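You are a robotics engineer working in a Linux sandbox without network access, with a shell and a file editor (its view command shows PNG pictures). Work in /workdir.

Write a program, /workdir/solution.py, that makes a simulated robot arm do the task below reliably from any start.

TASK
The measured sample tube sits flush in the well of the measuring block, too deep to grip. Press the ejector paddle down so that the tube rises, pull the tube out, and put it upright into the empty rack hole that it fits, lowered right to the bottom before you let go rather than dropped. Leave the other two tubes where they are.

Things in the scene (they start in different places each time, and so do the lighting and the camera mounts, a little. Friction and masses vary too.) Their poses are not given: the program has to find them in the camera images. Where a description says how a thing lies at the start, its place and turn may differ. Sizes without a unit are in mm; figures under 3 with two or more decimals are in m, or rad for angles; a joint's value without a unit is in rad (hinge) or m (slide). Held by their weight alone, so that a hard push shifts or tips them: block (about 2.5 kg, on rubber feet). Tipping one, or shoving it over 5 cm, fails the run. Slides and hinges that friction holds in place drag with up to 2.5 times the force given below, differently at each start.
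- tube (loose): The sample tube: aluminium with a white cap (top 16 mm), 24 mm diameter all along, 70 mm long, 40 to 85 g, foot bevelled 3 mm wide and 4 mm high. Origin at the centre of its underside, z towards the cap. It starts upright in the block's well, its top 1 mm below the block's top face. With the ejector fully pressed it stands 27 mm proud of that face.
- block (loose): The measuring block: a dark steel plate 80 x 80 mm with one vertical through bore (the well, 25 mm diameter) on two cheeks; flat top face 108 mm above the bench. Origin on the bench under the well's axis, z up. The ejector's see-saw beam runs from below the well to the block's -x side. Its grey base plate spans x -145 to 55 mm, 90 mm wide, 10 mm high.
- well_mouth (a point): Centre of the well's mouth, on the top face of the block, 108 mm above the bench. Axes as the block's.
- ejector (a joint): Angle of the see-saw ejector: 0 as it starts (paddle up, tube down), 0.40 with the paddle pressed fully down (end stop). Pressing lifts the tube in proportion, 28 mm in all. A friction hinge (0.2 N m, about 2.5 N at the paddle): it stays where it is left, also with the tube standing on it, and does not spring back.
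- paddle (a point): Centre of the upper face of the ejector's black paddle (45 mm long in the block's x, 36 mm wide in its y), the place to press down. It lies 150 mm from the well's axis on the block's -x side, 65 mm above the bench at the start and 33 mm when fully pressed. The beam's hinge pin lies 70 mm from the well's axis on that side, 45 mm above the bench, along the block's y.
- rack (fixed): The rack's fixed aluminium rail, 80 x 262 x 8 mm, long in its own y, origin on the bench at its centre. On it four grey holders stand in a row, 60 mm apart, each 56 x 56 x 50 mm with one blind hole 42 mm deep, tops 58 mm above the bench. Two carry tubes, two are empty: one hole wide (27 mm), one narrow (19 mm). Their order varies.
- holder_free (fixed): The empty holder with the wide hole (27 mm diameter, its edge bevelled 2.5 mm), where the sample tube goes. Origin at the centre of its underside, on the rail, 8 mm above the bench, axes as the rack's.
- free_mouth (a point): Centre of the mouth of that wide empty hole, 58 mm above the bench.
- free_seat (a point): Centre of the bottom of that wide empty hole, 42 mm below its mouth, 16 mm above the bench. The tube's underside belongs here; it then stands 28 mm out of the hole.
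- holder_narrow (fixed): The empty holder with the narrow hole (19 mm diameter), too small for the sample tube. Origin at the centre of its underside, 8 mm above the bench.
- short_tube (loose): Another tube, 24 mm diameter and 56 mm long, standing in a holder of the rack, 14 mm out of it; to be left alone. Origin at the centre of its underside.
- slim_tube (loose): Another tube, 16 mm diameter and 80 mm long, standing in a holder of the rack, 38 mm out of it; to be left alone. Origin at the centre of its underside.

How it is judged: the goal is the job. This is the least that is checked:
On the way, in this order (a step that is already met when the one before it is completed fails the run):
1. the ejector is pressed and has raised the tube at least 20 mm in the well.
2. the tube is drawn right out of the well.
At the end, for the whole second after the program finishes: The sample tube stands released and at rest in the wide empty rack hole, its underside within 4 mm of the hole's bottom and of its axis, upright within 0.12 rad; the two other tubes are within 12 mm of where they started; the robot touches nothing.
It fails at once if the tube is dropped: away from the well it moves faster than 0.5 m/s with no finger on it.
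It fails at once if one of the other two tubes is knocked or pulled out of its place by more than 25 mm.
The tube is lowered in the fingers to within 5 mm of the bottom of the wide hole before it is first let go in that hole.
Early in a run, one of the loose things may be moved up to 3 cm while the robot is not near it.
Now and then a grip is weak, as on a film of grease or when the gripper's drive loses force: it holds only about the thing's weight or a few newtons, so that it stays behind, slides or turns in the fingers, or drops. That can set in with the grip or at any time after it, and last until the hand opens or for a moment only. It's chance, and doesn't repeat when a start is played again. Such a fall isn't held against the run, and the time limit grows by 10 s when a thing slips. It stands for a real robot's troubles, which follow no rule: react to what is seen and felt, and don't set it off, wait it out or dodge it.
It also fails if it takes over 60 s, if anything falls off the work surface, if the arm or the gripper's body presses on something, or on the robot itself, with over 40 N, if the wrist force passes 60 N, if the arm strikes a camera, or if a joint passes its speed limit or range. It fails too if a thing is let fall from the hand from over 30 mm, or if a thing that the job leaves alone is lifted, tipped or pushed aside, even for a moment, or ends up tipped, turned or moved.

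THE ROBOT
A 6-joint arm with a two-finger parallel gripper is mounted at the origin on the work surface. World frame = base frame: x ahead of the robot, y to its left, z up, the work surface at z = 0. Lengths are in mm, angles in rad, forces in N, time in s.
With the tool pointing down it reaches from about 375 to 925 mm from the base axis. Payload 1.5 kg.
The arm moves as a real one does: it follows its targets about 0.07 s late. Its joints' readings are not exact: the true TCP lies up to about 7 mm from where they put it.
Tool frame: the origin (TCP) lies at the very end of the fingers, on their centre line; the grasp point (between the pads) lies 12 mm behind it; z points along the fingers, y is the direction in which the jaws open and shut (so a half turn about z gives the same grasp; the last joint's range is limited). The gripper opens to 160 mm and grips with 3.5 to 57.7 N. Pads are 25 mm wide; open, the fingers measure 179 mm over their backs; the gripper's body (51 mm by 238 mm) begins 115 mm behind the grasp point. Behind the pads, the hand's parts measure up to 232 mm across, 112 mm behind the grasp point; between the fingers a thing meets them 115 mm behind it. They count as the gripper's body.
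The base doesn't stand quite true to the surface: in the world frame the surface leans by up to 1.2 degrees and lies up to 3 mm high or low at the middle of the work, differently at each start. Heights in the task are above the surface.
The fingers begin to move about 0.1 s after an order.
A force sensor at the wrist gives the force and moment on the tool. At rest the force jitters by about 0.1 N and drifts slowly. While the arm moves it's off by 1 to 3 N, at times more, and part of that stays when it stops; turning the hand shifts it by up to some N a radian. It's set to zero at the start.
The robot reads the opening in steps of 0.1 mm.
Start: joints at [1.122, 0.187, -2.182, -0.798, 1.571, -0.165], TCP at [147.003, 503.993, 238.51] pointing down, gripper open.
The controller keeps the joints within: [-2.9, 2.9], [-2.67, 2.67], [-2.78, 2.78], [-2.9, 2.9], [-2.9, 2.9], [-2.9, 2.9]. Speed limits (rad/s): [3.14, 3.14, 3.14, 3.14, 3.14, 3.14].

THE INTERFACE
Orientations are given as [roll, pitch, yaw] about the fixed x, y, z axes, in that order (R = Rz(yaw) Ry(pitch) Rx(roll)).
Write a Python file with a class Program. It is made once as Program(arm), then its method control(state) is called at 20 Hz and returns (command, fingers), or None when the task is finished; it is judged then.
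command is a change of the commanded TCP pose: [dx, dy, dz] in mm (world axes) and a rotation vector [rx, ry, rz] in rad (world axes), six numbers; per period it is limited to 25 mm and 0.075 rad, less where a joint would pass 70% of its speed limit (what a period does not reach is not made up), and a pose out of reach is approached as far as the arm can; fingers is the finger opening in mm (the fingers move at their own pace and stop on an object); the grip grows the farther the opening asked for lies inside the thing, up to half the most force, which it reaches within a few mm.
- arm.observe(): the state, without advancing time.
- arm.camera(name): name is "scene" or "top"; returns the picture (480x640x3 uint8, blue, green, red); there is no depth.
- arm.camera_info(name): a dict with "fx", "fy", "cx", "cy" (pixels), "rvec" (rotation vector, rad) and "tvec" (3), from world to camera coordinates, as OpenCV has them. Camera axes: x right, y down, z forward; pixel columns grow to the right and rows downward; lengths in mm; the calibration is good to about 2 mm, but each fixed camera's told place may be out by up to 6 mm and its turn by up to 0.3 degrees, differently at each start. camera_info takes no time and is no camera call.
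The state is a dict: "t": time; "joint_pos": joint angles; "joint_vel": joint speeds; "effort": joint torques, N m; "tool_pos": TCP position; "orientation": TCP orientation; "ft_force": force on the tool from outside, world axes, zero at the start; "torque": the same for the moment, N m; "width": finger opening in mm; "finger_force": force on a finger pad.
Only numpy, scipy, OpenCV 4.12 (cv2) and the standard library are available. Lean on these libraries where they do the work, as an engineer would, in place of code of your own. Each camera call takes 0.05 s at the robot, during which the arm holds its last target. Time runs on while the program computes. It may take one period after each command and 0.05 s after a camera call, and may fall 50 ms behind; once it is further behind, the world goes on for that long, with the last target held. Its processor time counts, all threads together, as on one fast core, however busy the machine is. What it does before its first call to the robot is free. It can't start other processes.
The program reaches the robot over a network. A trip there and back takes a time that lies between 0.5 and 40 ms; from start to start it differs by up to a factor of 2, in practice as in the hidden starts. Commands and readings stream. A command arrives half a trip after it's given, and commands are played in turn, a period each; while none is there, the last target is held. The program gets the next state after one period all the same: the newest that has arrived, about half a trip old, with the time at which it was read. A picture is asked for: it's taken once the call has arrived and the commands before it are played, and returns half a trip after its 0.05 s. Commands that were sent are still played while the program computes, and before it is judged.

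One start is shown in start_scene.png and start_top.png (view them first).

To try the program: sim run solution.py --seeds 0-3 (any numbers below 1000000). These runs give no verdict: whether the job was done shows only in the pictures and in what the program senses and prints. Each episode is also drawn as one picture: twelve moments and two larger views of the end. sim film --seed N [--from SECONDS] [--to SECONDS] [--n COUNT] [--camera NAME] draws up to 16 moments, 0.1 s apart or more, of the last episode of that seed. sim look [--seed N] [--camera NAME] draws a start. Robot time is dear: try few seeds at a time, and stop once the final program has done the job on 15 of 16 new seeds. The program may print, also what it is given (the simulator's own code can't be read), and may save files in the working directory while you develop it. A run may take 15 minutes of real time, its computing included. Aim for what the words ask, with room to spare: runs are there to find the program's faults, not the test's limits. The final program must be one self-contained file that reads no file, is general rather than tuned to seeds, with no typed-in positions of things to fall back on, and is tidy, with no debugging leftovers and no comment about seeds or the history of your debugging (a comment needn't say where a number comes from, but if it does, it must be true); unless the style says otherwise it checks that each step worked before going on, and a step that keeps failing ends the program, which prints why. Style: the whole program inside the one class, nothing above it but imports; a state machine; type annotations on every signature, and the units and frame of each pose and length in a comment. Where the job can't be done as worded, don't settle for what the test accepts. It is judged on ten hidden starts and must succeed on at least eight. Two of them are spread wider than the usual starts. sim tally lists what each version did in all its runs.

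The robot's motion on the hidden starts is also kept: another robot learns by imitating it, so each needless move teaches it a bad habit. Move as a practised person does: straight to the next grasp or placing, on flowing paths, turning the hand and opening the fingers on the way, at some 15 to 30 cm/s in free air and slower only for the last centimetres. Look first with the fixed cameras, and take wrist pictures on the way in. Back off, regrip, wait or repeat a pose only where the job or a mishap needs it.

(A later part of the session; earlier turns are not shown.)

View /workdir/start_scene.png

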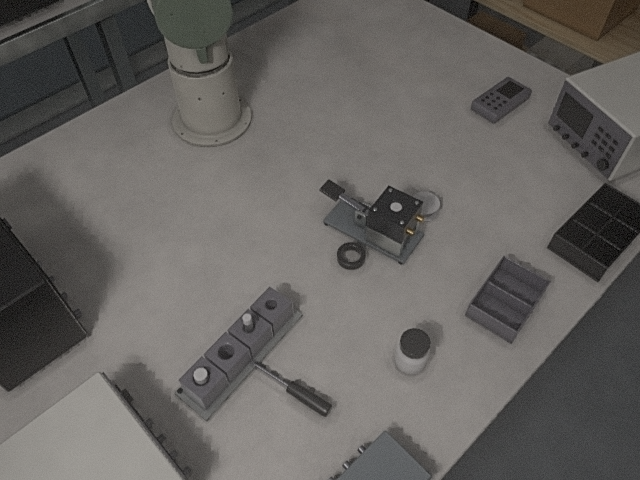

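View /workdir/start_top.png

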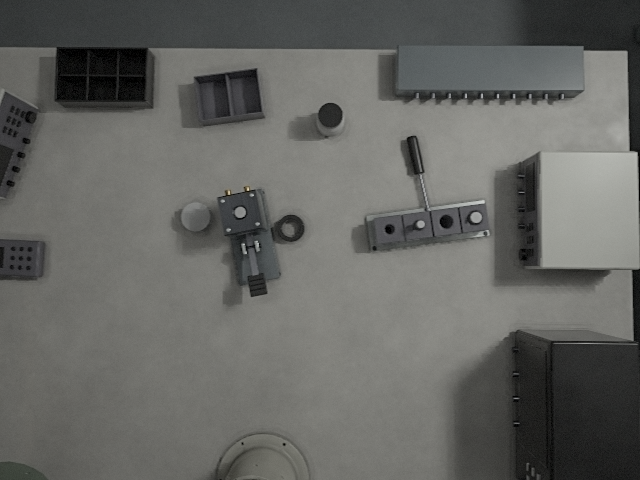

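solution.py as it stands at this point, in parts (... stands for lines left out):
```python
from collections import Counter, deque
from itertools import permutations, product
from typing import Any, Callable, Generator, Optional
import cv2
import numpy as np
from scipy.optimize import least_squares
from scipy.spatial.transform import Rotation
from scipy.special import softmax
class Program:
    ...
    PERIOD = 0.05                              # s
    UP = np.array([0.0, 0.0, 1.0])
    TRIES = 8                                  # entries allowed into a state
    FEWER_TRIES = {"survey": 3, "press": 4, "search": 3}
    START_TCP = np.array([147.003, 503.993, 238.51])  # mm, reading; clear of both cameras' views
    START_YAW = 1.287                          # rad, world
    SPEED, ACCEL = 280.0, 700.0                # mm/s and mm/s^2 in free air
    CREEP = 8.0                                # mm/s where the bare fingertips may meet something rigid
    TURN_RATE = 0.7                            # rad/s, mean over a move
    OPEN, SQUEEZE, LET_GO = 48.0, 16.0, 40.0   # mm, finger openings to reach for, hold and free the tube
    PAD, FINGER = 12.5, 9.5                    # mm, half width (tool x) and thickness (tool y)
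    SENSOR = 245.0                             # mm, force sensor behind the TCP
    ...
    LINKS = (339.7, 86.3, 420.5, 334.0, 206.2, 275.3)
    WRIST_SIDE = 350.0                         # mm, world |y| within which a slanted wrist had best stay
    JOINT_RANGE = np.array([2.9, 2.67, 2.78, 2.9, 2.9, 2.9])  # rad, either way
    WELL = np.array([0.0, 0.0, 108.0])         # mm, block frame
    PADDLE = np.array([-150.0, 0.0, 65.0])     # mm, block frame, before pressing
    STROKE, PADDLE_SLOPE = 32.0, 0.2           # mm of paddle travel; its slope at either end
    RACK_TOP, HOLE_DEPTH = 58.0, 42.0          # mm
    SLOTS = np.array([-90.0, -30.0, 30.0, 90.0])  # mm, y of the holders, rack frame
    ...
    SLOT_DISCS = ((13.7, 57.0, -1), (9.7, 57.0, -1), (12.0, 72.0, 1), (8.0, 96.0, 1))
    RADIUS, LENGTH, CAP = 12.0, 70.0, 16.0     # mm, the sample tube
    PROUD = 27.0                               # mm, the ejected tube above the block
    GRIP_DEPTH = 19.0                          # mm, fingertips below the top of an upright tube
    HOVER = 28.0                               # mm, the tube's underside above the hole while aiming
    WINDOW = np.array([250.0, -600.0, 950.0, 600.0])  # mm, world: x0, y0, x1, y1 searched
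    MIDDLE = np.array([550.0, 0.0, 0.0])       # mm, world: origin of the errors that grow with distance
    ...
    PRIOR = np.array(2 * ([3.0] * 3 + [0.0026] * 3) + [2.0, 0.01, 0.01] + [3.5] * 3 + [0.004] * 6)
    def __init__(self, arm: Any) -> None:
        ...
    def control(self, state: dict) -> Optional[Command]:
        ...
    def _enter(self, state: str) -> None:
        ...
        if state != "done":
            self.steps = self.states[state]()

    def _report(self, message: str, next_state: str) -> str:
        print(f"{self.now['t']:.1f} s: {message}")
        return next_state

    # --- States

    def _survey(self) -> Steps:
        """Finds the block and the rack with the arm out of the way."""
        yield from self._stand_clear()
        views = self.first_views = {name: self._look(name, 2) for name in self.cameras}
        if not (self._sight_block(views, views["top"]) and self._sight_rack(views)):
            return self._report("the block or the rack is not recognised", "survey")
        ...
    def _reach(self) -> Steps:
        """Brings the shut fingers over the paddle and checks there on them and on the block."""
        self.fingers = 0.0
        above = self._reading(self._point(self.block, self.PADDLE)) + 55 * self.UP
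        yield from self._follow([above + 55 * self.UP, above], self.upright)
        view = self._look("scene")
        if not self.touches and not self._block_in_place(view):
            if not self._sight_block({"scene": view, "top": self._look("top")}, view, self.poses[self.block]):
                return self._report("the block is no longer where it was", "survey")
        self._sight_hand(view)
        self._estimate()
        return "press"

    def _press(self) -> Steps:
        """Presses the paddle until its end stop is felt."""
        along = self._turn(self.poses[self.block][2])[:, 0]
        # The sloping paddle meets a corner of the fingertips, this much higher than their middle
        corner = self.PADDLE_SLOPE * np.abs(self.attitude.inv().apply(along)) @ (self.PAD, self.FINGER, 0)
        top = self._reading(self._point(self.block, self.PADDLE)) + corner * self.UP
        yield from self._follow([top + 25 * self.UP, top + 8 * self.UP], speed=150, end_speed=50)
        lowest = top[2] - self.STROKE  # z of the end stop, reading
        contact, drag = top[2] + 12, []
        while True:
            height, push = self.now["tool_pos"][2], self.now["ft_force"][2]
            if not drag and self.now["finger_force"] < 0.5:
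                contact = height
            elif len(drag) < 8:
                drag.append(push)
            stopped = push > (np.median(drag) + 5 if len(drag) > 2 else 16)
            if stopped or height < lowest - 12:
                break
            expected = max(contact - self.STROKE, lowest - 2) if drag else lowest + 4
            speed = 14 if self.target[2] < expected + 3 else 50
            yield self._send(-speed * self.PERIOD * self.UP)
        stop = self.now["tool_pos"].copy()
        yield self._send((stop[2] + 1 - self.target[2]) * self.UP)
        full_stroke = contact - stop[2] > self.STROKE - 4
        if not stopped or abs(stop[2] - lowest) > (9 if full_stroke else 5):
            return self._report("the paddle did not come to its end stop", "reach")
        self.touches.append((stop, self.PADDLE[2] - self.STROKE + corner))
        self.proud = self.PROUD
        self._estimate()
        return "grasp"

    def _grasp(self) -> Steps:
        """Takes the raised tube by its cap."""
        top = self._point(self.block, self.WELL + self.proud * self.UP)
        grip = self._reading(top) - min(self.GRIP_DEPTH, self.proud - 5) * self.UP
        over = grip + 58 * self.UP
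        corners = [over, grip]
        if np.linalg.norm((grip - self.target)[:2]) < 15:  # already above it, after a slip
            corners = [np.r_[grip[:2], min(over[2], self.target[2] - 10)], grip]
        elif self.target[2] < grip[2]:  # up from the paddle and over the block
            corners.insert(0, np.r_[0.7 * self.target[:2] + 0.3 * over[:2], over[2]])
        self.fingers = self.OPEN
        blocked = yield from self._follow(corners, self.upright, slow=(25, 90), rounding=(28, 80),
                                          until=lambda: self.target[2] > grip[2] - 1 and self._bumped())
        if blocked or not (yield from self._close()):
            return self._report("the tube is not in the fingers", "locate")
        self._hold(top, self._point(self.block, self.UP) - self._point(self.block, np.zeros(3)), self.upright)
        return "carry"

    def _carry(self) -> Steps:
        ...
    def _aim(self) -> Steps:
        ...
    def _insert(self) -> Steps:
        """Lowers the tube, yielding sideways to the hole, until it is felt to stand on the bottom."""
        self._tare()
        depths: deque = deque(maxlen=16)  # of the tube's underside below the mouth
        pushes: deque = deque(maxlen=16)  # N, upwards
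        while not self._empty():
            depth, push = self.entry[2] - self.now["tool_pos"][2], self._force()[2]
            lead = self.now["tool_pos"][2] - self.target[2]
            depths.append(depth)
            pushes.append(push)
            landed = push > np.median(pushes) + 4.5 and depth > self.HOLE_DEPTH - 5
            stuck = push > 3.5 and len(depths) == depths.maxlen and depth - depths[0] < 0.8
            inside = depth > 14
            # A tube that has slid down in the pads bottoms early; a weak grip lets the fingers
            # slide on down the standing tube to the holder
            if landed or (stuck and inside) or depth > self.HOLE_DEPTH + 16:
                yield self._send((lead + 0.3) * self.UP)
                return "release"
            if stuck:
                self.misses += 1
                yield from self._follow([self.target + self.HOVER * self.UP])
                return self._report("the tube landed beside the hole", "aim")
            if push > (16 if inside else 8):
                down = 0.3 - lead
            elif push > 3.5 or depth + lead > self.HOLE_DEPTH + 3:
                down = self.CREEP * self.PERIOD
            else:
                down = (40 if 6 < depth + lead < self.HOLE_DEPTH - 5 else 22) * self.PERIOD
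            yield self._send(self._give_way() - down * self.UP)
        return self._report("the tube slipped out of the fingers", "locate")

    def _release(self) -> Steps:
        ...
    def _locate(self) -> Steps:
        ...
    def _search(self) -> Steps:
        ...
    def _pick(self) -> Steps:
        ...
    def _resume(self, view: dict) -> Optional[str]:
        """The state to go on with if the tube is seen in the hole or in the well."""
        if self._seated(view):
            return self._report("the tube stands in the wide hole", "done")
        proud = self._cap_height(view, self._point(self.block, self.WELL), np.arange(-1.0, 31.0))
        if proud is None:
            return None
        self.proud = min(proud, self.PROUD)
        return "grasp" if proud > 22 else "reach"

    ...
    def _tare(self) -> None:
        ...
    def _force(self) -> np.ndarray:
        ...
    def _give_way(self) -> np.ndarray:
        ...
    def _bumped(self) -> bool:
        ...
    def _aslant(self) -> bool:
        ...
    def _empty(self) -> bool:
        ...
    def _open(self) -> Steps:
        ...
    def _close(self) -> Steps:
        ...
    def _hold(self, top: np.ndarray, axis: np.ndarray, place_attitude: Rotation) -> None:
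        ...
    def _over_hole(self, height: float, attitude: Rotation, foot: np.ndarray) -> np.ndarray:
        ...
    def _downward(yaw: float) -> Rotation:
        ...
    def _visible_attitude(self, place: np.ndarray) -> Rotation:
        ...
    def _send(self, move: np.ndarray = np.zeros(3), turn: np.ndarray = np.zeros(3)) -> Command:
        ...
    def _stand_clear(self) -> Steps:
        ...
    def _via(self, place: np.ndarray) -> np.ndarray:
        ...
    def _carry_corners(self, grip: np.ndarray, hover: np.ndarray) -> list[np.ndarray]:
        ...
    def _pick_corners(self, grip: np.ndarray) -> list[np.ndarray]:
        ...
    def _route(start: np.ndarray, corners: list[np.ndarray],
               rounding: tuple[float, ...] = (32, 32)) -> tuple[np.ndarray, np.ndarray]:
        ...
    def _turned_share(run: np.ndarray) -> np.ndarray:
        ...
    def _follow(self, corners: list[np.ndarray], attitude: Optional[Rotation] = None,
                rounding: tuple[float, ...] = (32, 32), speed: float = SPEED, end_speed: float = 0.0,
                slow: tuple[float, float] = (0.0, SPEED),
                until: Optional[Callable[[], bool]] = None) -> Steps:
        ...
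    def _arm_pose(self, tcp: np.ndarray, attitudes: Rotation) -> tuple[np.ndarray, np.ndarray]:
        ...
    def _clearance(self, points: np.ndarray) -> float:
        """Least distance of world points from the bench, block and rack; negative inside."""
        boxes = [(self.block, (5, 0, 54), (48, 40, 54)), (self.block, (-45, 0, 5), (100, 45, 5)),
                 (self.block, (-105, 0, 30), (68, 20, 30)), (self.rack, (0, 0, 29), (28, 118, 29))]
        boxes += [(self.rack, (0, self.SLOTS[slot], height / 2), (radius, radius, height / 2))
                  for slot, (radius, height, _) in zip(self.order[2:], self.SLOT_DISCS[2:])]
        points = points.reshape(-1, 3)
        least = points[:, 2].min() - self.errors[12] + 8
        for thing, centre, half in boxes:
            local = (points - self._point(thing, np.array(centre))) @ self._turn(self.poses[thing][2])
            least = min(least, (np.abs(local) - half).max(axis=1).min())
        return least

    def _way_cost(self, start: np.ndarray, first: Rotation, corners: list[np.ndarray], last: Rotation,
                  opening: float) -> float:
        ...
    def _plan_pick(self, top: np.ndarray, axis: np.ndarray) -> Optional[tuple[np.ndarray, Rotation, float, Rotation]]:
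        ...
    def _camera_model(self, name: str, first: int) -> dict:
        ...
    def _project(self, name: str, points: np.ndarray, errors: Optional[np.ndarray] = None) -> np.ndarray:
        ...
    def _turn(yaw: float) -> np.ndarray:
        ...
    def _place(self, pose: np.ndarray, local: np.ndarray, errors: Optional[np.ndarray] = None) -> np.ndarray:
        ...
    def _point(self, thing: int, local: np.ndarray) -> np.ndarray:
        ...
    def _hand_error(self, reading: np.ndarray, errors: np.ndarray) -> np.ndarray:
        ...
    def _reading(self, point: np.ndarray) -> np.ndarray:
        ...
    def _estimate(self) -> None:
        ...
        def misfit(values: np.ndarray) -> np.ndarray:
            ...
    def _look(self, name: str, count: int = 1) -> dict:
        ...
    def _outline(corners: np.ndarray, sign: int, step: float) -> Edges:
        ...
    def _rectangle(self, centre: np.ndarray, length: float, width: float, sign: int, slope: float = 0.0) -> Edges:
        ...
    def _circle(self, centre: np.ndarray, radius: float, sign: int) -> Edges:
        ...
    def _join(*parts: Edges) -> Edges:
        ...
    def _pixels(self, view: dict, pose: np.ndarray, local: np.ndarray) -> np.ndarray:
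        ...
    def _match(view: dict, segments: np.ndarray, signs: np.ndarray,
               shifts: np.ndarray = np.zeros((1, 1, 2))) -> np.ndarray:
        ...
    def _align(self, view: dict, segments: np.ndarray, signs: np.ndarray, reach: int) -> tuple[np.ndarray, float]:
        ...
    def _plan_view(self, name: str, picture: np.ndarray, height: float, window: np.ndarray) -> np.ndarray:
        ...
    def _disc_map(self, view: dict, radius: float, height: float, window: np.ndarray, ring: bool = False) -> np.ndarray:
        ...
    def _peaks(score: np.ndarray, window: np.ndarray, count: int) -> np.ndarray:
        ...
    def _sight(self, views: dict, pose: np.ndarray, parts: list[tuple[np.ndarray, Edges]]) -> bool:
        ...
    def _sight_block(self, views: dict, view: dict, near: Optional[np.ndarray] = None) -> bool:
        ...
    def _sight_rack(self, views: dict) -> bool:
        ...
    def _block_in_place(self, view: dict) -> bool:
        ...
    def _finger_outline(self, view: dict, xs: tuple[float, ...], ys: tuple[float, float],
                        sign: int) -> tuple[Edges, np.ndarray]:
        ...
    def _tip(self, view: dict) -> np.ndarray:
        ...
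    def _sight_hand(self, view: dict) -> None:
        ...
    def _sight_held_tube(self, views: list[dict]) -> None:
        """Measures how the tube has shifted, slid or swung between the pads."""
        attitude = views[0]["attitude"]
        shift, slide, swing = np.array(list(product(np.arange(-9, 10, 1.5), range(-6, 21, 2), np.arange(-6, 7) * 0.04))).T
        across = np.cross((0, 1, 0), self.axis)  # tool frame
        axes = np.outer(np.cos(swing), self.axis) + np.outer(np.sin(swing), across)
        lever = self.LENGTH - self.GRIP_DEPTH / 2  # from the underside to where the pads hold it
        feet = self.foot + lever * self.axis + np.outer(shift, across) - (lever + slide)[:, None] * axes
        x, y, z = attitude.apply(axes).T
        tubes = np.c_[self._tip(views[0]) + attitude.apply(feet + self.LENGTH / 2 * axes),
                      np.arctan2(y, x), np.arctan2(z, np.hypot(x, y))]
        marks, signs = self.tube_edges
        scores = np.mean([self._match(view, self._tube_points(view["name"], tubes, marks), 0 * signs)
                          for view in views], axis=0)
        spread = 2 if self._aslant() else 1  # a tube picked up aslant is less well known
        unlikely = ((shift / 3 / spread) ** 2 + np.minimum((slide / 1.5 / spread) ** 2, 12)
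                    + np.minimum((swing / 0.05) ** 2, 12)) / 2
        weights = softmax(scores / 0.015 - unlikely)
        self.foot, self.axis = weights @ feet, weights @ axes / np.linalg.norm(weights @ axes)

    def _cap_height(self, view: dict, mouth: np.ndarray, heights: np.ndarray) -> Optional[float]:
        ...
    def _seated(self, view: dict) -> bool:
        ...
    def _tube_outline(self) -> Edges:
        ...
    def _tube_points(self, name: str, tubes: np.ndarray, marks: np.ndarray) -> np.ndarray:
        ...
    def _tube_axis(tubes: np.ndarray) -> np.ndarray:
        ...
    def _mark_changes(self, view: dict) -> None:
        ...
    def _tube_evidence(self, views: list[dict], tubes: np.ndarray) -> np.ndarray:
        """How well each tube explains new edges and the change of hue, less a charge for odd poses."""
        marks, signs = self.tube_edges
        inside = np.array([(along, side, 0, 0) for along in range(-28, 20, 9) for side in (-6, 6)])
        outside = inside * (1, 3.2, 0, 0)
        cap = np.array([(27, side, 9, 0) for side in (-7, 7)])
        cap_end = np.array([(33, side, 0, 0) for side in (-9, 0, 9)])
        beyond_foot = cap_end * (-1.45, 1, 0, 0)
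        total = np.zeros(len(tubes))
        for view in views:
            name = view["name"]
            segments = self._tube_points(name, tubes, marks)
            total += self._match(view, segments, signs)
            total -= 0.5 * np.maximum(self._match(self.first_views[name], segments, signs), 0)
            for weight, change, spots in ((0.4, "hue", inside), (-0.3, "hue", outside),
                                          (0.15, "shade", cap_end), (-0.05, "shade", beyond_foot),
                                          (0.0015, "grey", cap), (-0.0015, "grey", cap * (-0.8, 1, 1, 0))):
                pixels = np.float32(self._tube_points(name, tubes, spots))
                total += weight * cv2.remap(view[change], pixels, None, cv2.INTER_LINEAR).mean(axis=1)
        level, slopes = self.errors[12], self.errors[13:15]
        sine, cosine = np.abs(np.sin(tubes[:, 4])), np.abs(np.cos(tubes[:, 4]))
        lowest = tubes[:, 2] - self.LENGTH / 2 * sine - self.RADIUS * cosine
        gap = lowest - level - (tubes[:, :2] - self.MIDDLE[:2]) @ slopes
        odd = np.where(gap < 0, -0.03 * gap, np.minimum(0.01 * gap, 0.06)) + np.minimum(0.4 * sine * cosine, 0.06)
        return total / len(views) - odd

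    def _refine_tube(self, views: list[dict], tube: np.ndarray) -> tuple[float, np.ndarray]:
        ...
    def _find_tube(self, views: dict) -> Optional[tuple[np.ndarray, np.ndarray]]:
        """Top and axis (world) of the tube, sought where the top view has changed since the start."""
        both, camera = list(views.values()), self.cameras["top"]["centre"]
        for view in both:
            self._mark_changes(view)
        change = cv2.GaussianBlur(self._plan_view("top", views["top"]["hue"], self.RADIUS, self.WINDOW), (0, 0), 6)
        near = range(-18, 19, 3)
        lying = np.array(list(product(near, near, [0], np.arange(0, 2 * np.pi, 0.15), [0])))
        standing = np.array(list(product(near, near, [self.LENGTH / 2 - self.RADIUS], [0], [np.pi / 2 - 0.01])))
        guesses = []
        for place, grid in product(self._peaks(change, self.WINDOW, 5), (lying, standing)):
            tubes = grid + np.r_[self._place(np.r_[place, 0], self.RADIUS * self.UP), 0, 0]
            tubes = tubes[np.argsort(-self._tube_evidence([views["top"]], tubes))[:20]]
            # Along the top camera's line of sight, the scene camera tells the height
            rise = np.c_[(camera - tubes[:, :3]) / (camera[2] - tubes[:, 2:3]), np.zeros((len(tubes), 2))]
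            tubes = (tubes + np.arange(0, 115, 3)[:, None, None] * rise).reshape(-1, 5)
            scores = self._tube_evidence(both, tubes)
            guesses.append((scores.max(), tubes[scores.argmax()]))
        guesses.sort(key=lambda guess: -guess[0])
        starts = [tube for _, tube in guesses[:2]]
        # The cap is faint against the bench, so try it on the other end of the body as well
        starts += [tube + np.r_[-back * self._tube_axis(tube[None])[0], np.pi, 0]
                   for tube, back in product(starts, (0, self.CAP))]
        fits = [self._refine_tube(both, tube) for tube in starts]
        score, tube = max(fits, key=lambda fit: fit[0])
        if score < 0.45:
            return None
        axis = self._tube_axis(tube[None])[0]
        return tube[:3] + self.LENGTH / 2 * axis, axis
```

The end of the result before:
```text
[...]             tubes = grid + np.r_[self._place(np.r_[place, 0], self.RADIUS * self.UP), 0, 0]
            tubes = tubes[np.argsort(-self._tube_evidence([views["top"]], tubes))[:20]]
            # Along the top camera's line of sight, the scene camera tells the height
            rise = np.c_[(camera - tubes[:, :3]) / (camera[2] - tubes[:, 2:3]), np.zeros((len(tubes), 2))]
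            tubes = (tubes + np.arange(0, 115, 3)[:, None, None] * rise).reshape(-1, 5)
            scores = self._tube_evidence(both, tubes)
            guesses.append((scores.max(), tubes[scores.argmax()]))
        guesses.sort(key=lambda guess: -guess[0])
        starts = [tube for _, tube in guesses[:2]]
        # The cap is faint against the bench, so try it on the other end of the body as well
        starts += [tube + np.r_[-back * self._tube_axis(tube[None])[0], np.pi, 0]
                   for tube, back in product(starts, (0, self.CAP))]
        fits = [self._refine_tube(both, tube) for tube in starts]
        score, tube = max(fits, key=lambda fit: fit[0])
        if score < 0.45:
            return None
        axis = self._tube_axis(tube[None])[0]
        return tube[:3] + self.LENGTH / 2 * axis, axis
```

```bash
cd /workdir/dev; python3 - <<'E'
s=open('work.py').read()
s=s.replace('''self._sight_block({"scene": view, "top": self._look("top")}, view,''','''self._sight_block({"scene": view}, view,''')
s=s.replace('''        shift, slide, swing = np.array(list(product(np.arange(-9, 10, 1.5), range(-6, 21, 2), np.arange(-6, 7) * 0.04))).T
''','''        grid = product(np.arange(-9, 10, 1.5), range(-6, 21, 2), np.arange(-6, 7) * 0.04)
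        shift, slide, swing = np.array(list(grid)).T  # mm across the tube, mm along it, rad about tool y
''')
s=s.replace('"the tube is not in the fingers"','"the tube is not firmly in the fingers"')
s=s.replace("        boxes = [(self.block, (5","        # Thing, and centre and half sizes in its frame: block, base plate, ejector, holders, tubes\n        boxes = [(self.block, (5")
s=s.replace("        least = points[:, 2].min() - self.errors[12] + 8\n","        least = points[:, 2].min() - self.errors[12] + 8  # the fingertips may come right down to the bench\n")
s=s.replace("        inside = np.array([(along, side","        # Spots on and beside the tube, as marks for _tube_points\n        inside = np.array([(along, side")
s=s.replace("        near = range(-18, 19, 3)\n","        near = range(-18, 19, 3)  # world x and y about a peak\n")
s=s.replace("        top = self._reading(self._point(self.block, self.PADDLE)) + corner * self.UP","        top = self._reading(self._point(self.block, self.PADDLE)) + corner * self.UP  # reading at first touch")
s=s.replace("        contact, drag = top[2] + 12, []","        contact, drag = top[2] + 12, []  # last z without touch, reading; the hinge's drag, N")
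s=s.replace("        top = self._point(self.block, self.WELL + self.proud * self.UP)","        top = self._point(self.block, self.WELL + self.proud * self.UP)  # world; the rest are readings")
s=s.replace('''            lead = self.now["tool_pos"][2] - self.target[2]''','''            lead = self.now["tool_pos"][2] - self.target[2]  # of the command over the hand''')
s=s.replace("    # --- States\n","    # --- States; waypoints and heights are readings, and forces are in world axes\n")
s=s.replace('''        """The state to go on with if the tube is seen in the hole or in the well."""''','''        """The state to go on with, if the tube is seen in the hole or in the well."""''')
open('work.py','w').write(s)
E
grep -v 'self.note(' work.py > ../solution.py; cd ..; awk 'length>120' solution.py; python3 -m pyflakes solution.py 2>&1 | head -3; sim run solution.py --seeds 100-107 | sed 's/(forces.*limit)//' | grep -v printed
```

```text
seed 100: ran (14.48 s, 0.32 s of it while the program computed)
  peaks : {'wrist_N': 21.02, 'joint_speed': 0.41}
    13.2 s: the tube stands in the wide hole
seed 101: ran (14.55 s, 0.28 s of it while the program computed)
  peaks : {'wrist_N': 18.52, 'joint_speed': 0.44}
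    13.2 s: the tube stands in the wide hole
seed 102: ran (14.84 s, 0.27 s of it while the program computed)
  peaks : {'wrist_N': 26.98, 'joint_speed': 0.36}
    13.5 s: the tube stands in the wide hole
seed 103: ran (14.52 s, 0.32 s of it while the program computed)
  peaks : {'wrist_N': 18.19, 'joint_speed': 0.46}
    13.2 s: the tube stands in the wide hole
seed 104: ran (14.63 s, 0.31 s of it while the program computed)
  peaks : {'wrist_N': 24.06, 'joint_speed': 0.37}
    13.3 s: the tube stands in the wide hole
seed 105: ran (14.62 s, 0.29 s of it while the program computed)
  peaks : {'wrist_N': 19.45, 'joint_speed': 0.41}
    13.3 s: the tube stands in the wide hole
seed 106: ran (14.17 s, 0.3 s of it while the program computed)
  peaks : {'wrist_N': 29.17, 'joint_speed': 0.46}
    12.9 s: the tube stands in the wide hole
seed 107: ran (14.68 s, 0.26 s of it while the program computed)
  peaks : {'wrist_N': 21.99, 'joint_speed': 0.41}
    13.4 s: the tube stands in the wide hole
seed 100 drawn, picture: /workdir/pics/film_48_100.png
seed 101 drawn, picture: /workdir/pics/film_48_101.png
seed 102 drawn, picture: /workdir/pics/film_48_102.png
seed 103 drawn, picture: /workdir/pics/film_48_103.png
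seed 104 drawn, picture: /workdir/pics/film_48_104.png
seed 105 drawn, picture: /workdir/pics/film_48_105.png
seed 106 drawn, picture: /workdir/pics/film_48_106.png
seed 107 drawn, picture: /workdir/pics/film_48_107.png
8 run
```

```bash
cd /workdir; sim run solution.py --seeds 108-115 | sed 's/(forces.*limit)//' | grep -v -e printed -e drawn; sim tally | tail -2; python3 -c "
import cv2,numpy as np,glob
T=[cv2.imread(sorted(glob.glob(f'pics/film_*_{s}.png'))[-1])[675:,600:][100:400,100:520] for s in range(100,116)]
cv2.imwrite('dev/a.png',np.clip(1.3*np.vstack([np.hstack(T[i:i+4]) for i in range(0,16,4)]),0,255).astype('u1'))"
```

View /workdir/dev/a.png

```text
seed 108: ran (15.02 s, 0.3 s of it while the program computed)
  peaks : {'wrist_N': 16.53, 'joint_speed': 0.43}
    13.7 s: the tube stands in the wide hole
seed 109: ran (14.07 s, 0.3 s of it while the program computed)
  peaks : {'wrist_N': 19.11, 'joint_speed': 0.41}
    12.8 s: the tube stands in the wide hole
seed 110: ran (14.49 s, 0.28 s of it while the program computed)
  peaks : {'wrist_N': 14.91, 'joint_speed': 0.42}
    13.2 s: the tube stands in the wide hole
seed 111: ran (14.32 s, 0.3 s of it while the program computed)
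  peaks : {'wrist_N': 21.59, 'joint_speed': 0.46}
    13.0 s: the tube stands in the wide hole
seed 112: ran (14.41 s, 0.28 s of it while the program computed)
  peaks : {'wrist_N': 17.65, 'joint_speed': 0.42}
    13.1 s: the tube stands in the wide hole
seed 113: ran (15.91 s, 0.29 s of it while the program computed)
  peaks : {'wrist_N': 13.76, 'joint_speed': 0.38}
    14.6 s: the tube stands in the wide hole
seed 114: ran (14.21 s, 0.28 s of it while the program computed)
  peaks : {'wrist_N': 21.71, 'joint_speed': 0.47}
    12.9 s: the tube stands in the wide hole
seed 115: ran (14.64 s, 0.28 s of it while the program computed)
  peaks : {'wrist_N': 22.9, 'joint_speed': 0.39}
    13.3 s: the tube stands in the wide hole
8 run
version 9, dev/miss.py: 2 runs, on seeds 26-27; peak wrist force 17 N, highest fall 0 mm, largest shift of a thing to be left alone 0 mm
version 10, solution.py as it stands: 16 runs, on seeds 100-115; peak wrist force 29 N, highest fall 0 mm, largest shift of a thing to be left alone 0 mm
```

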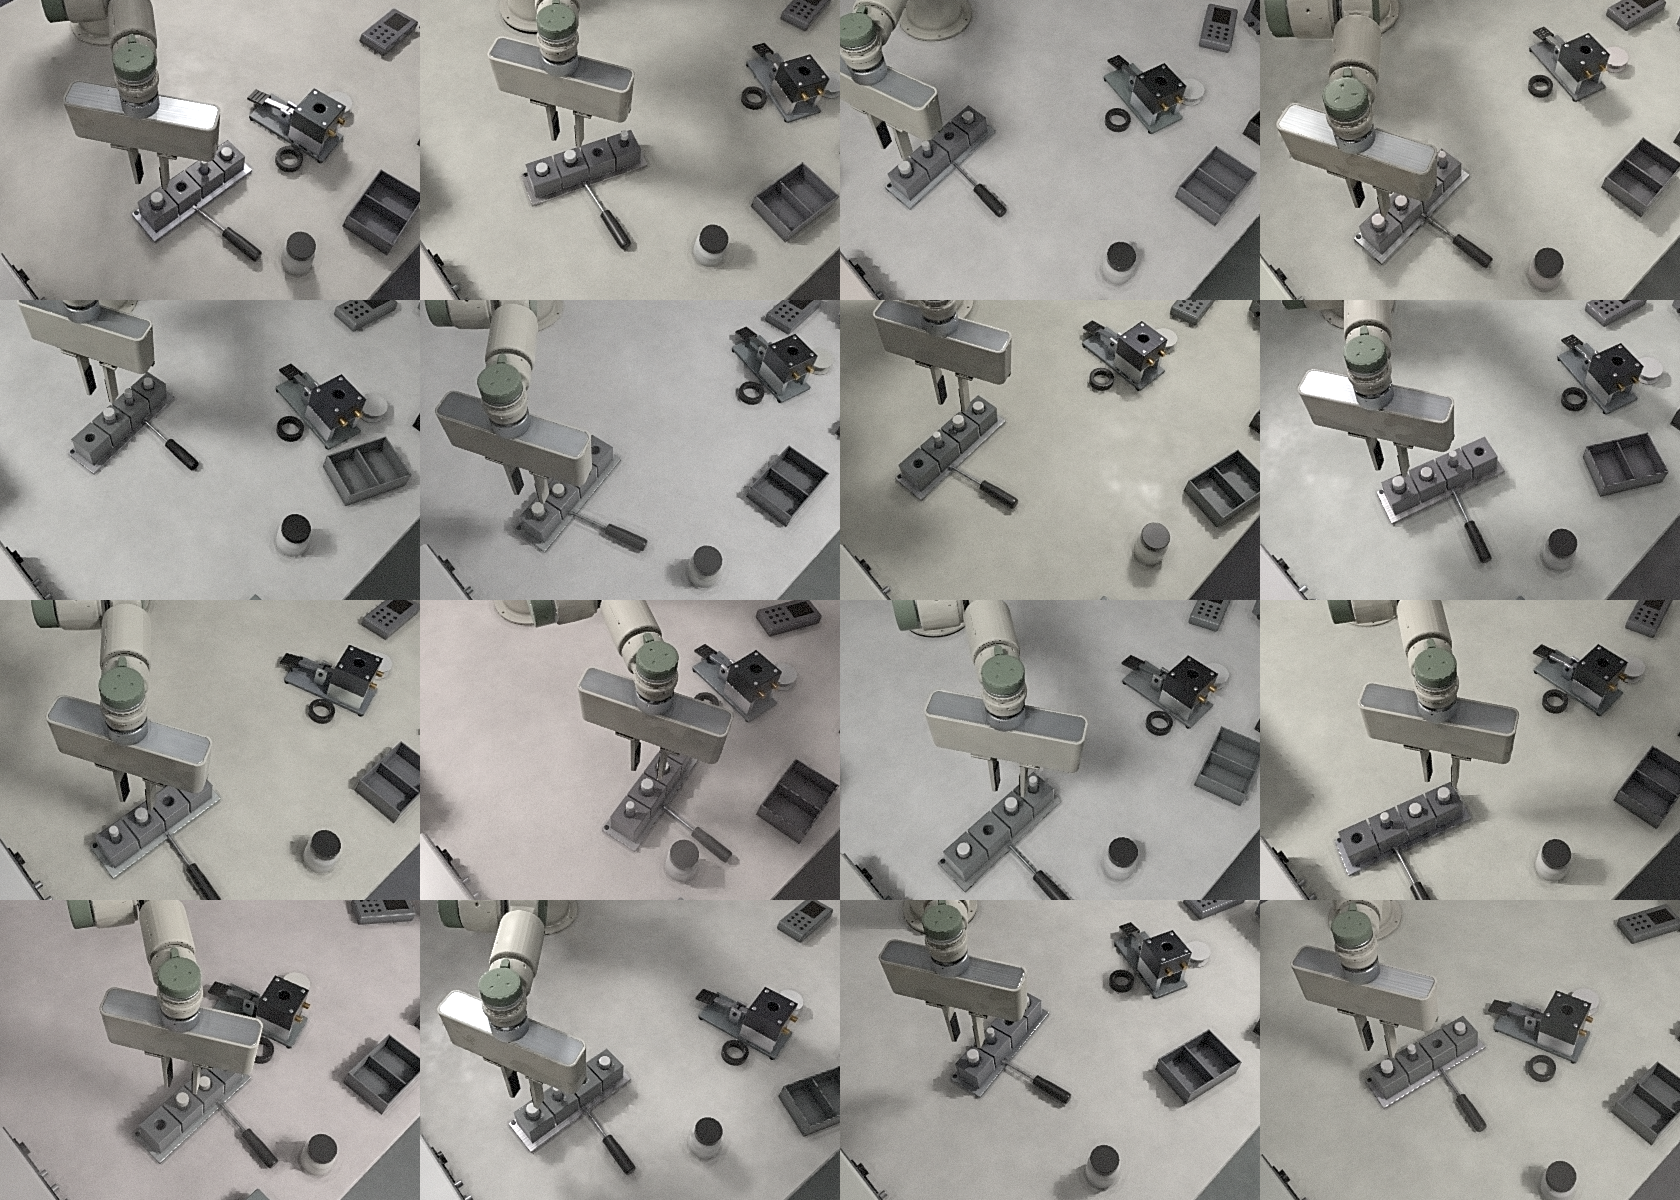

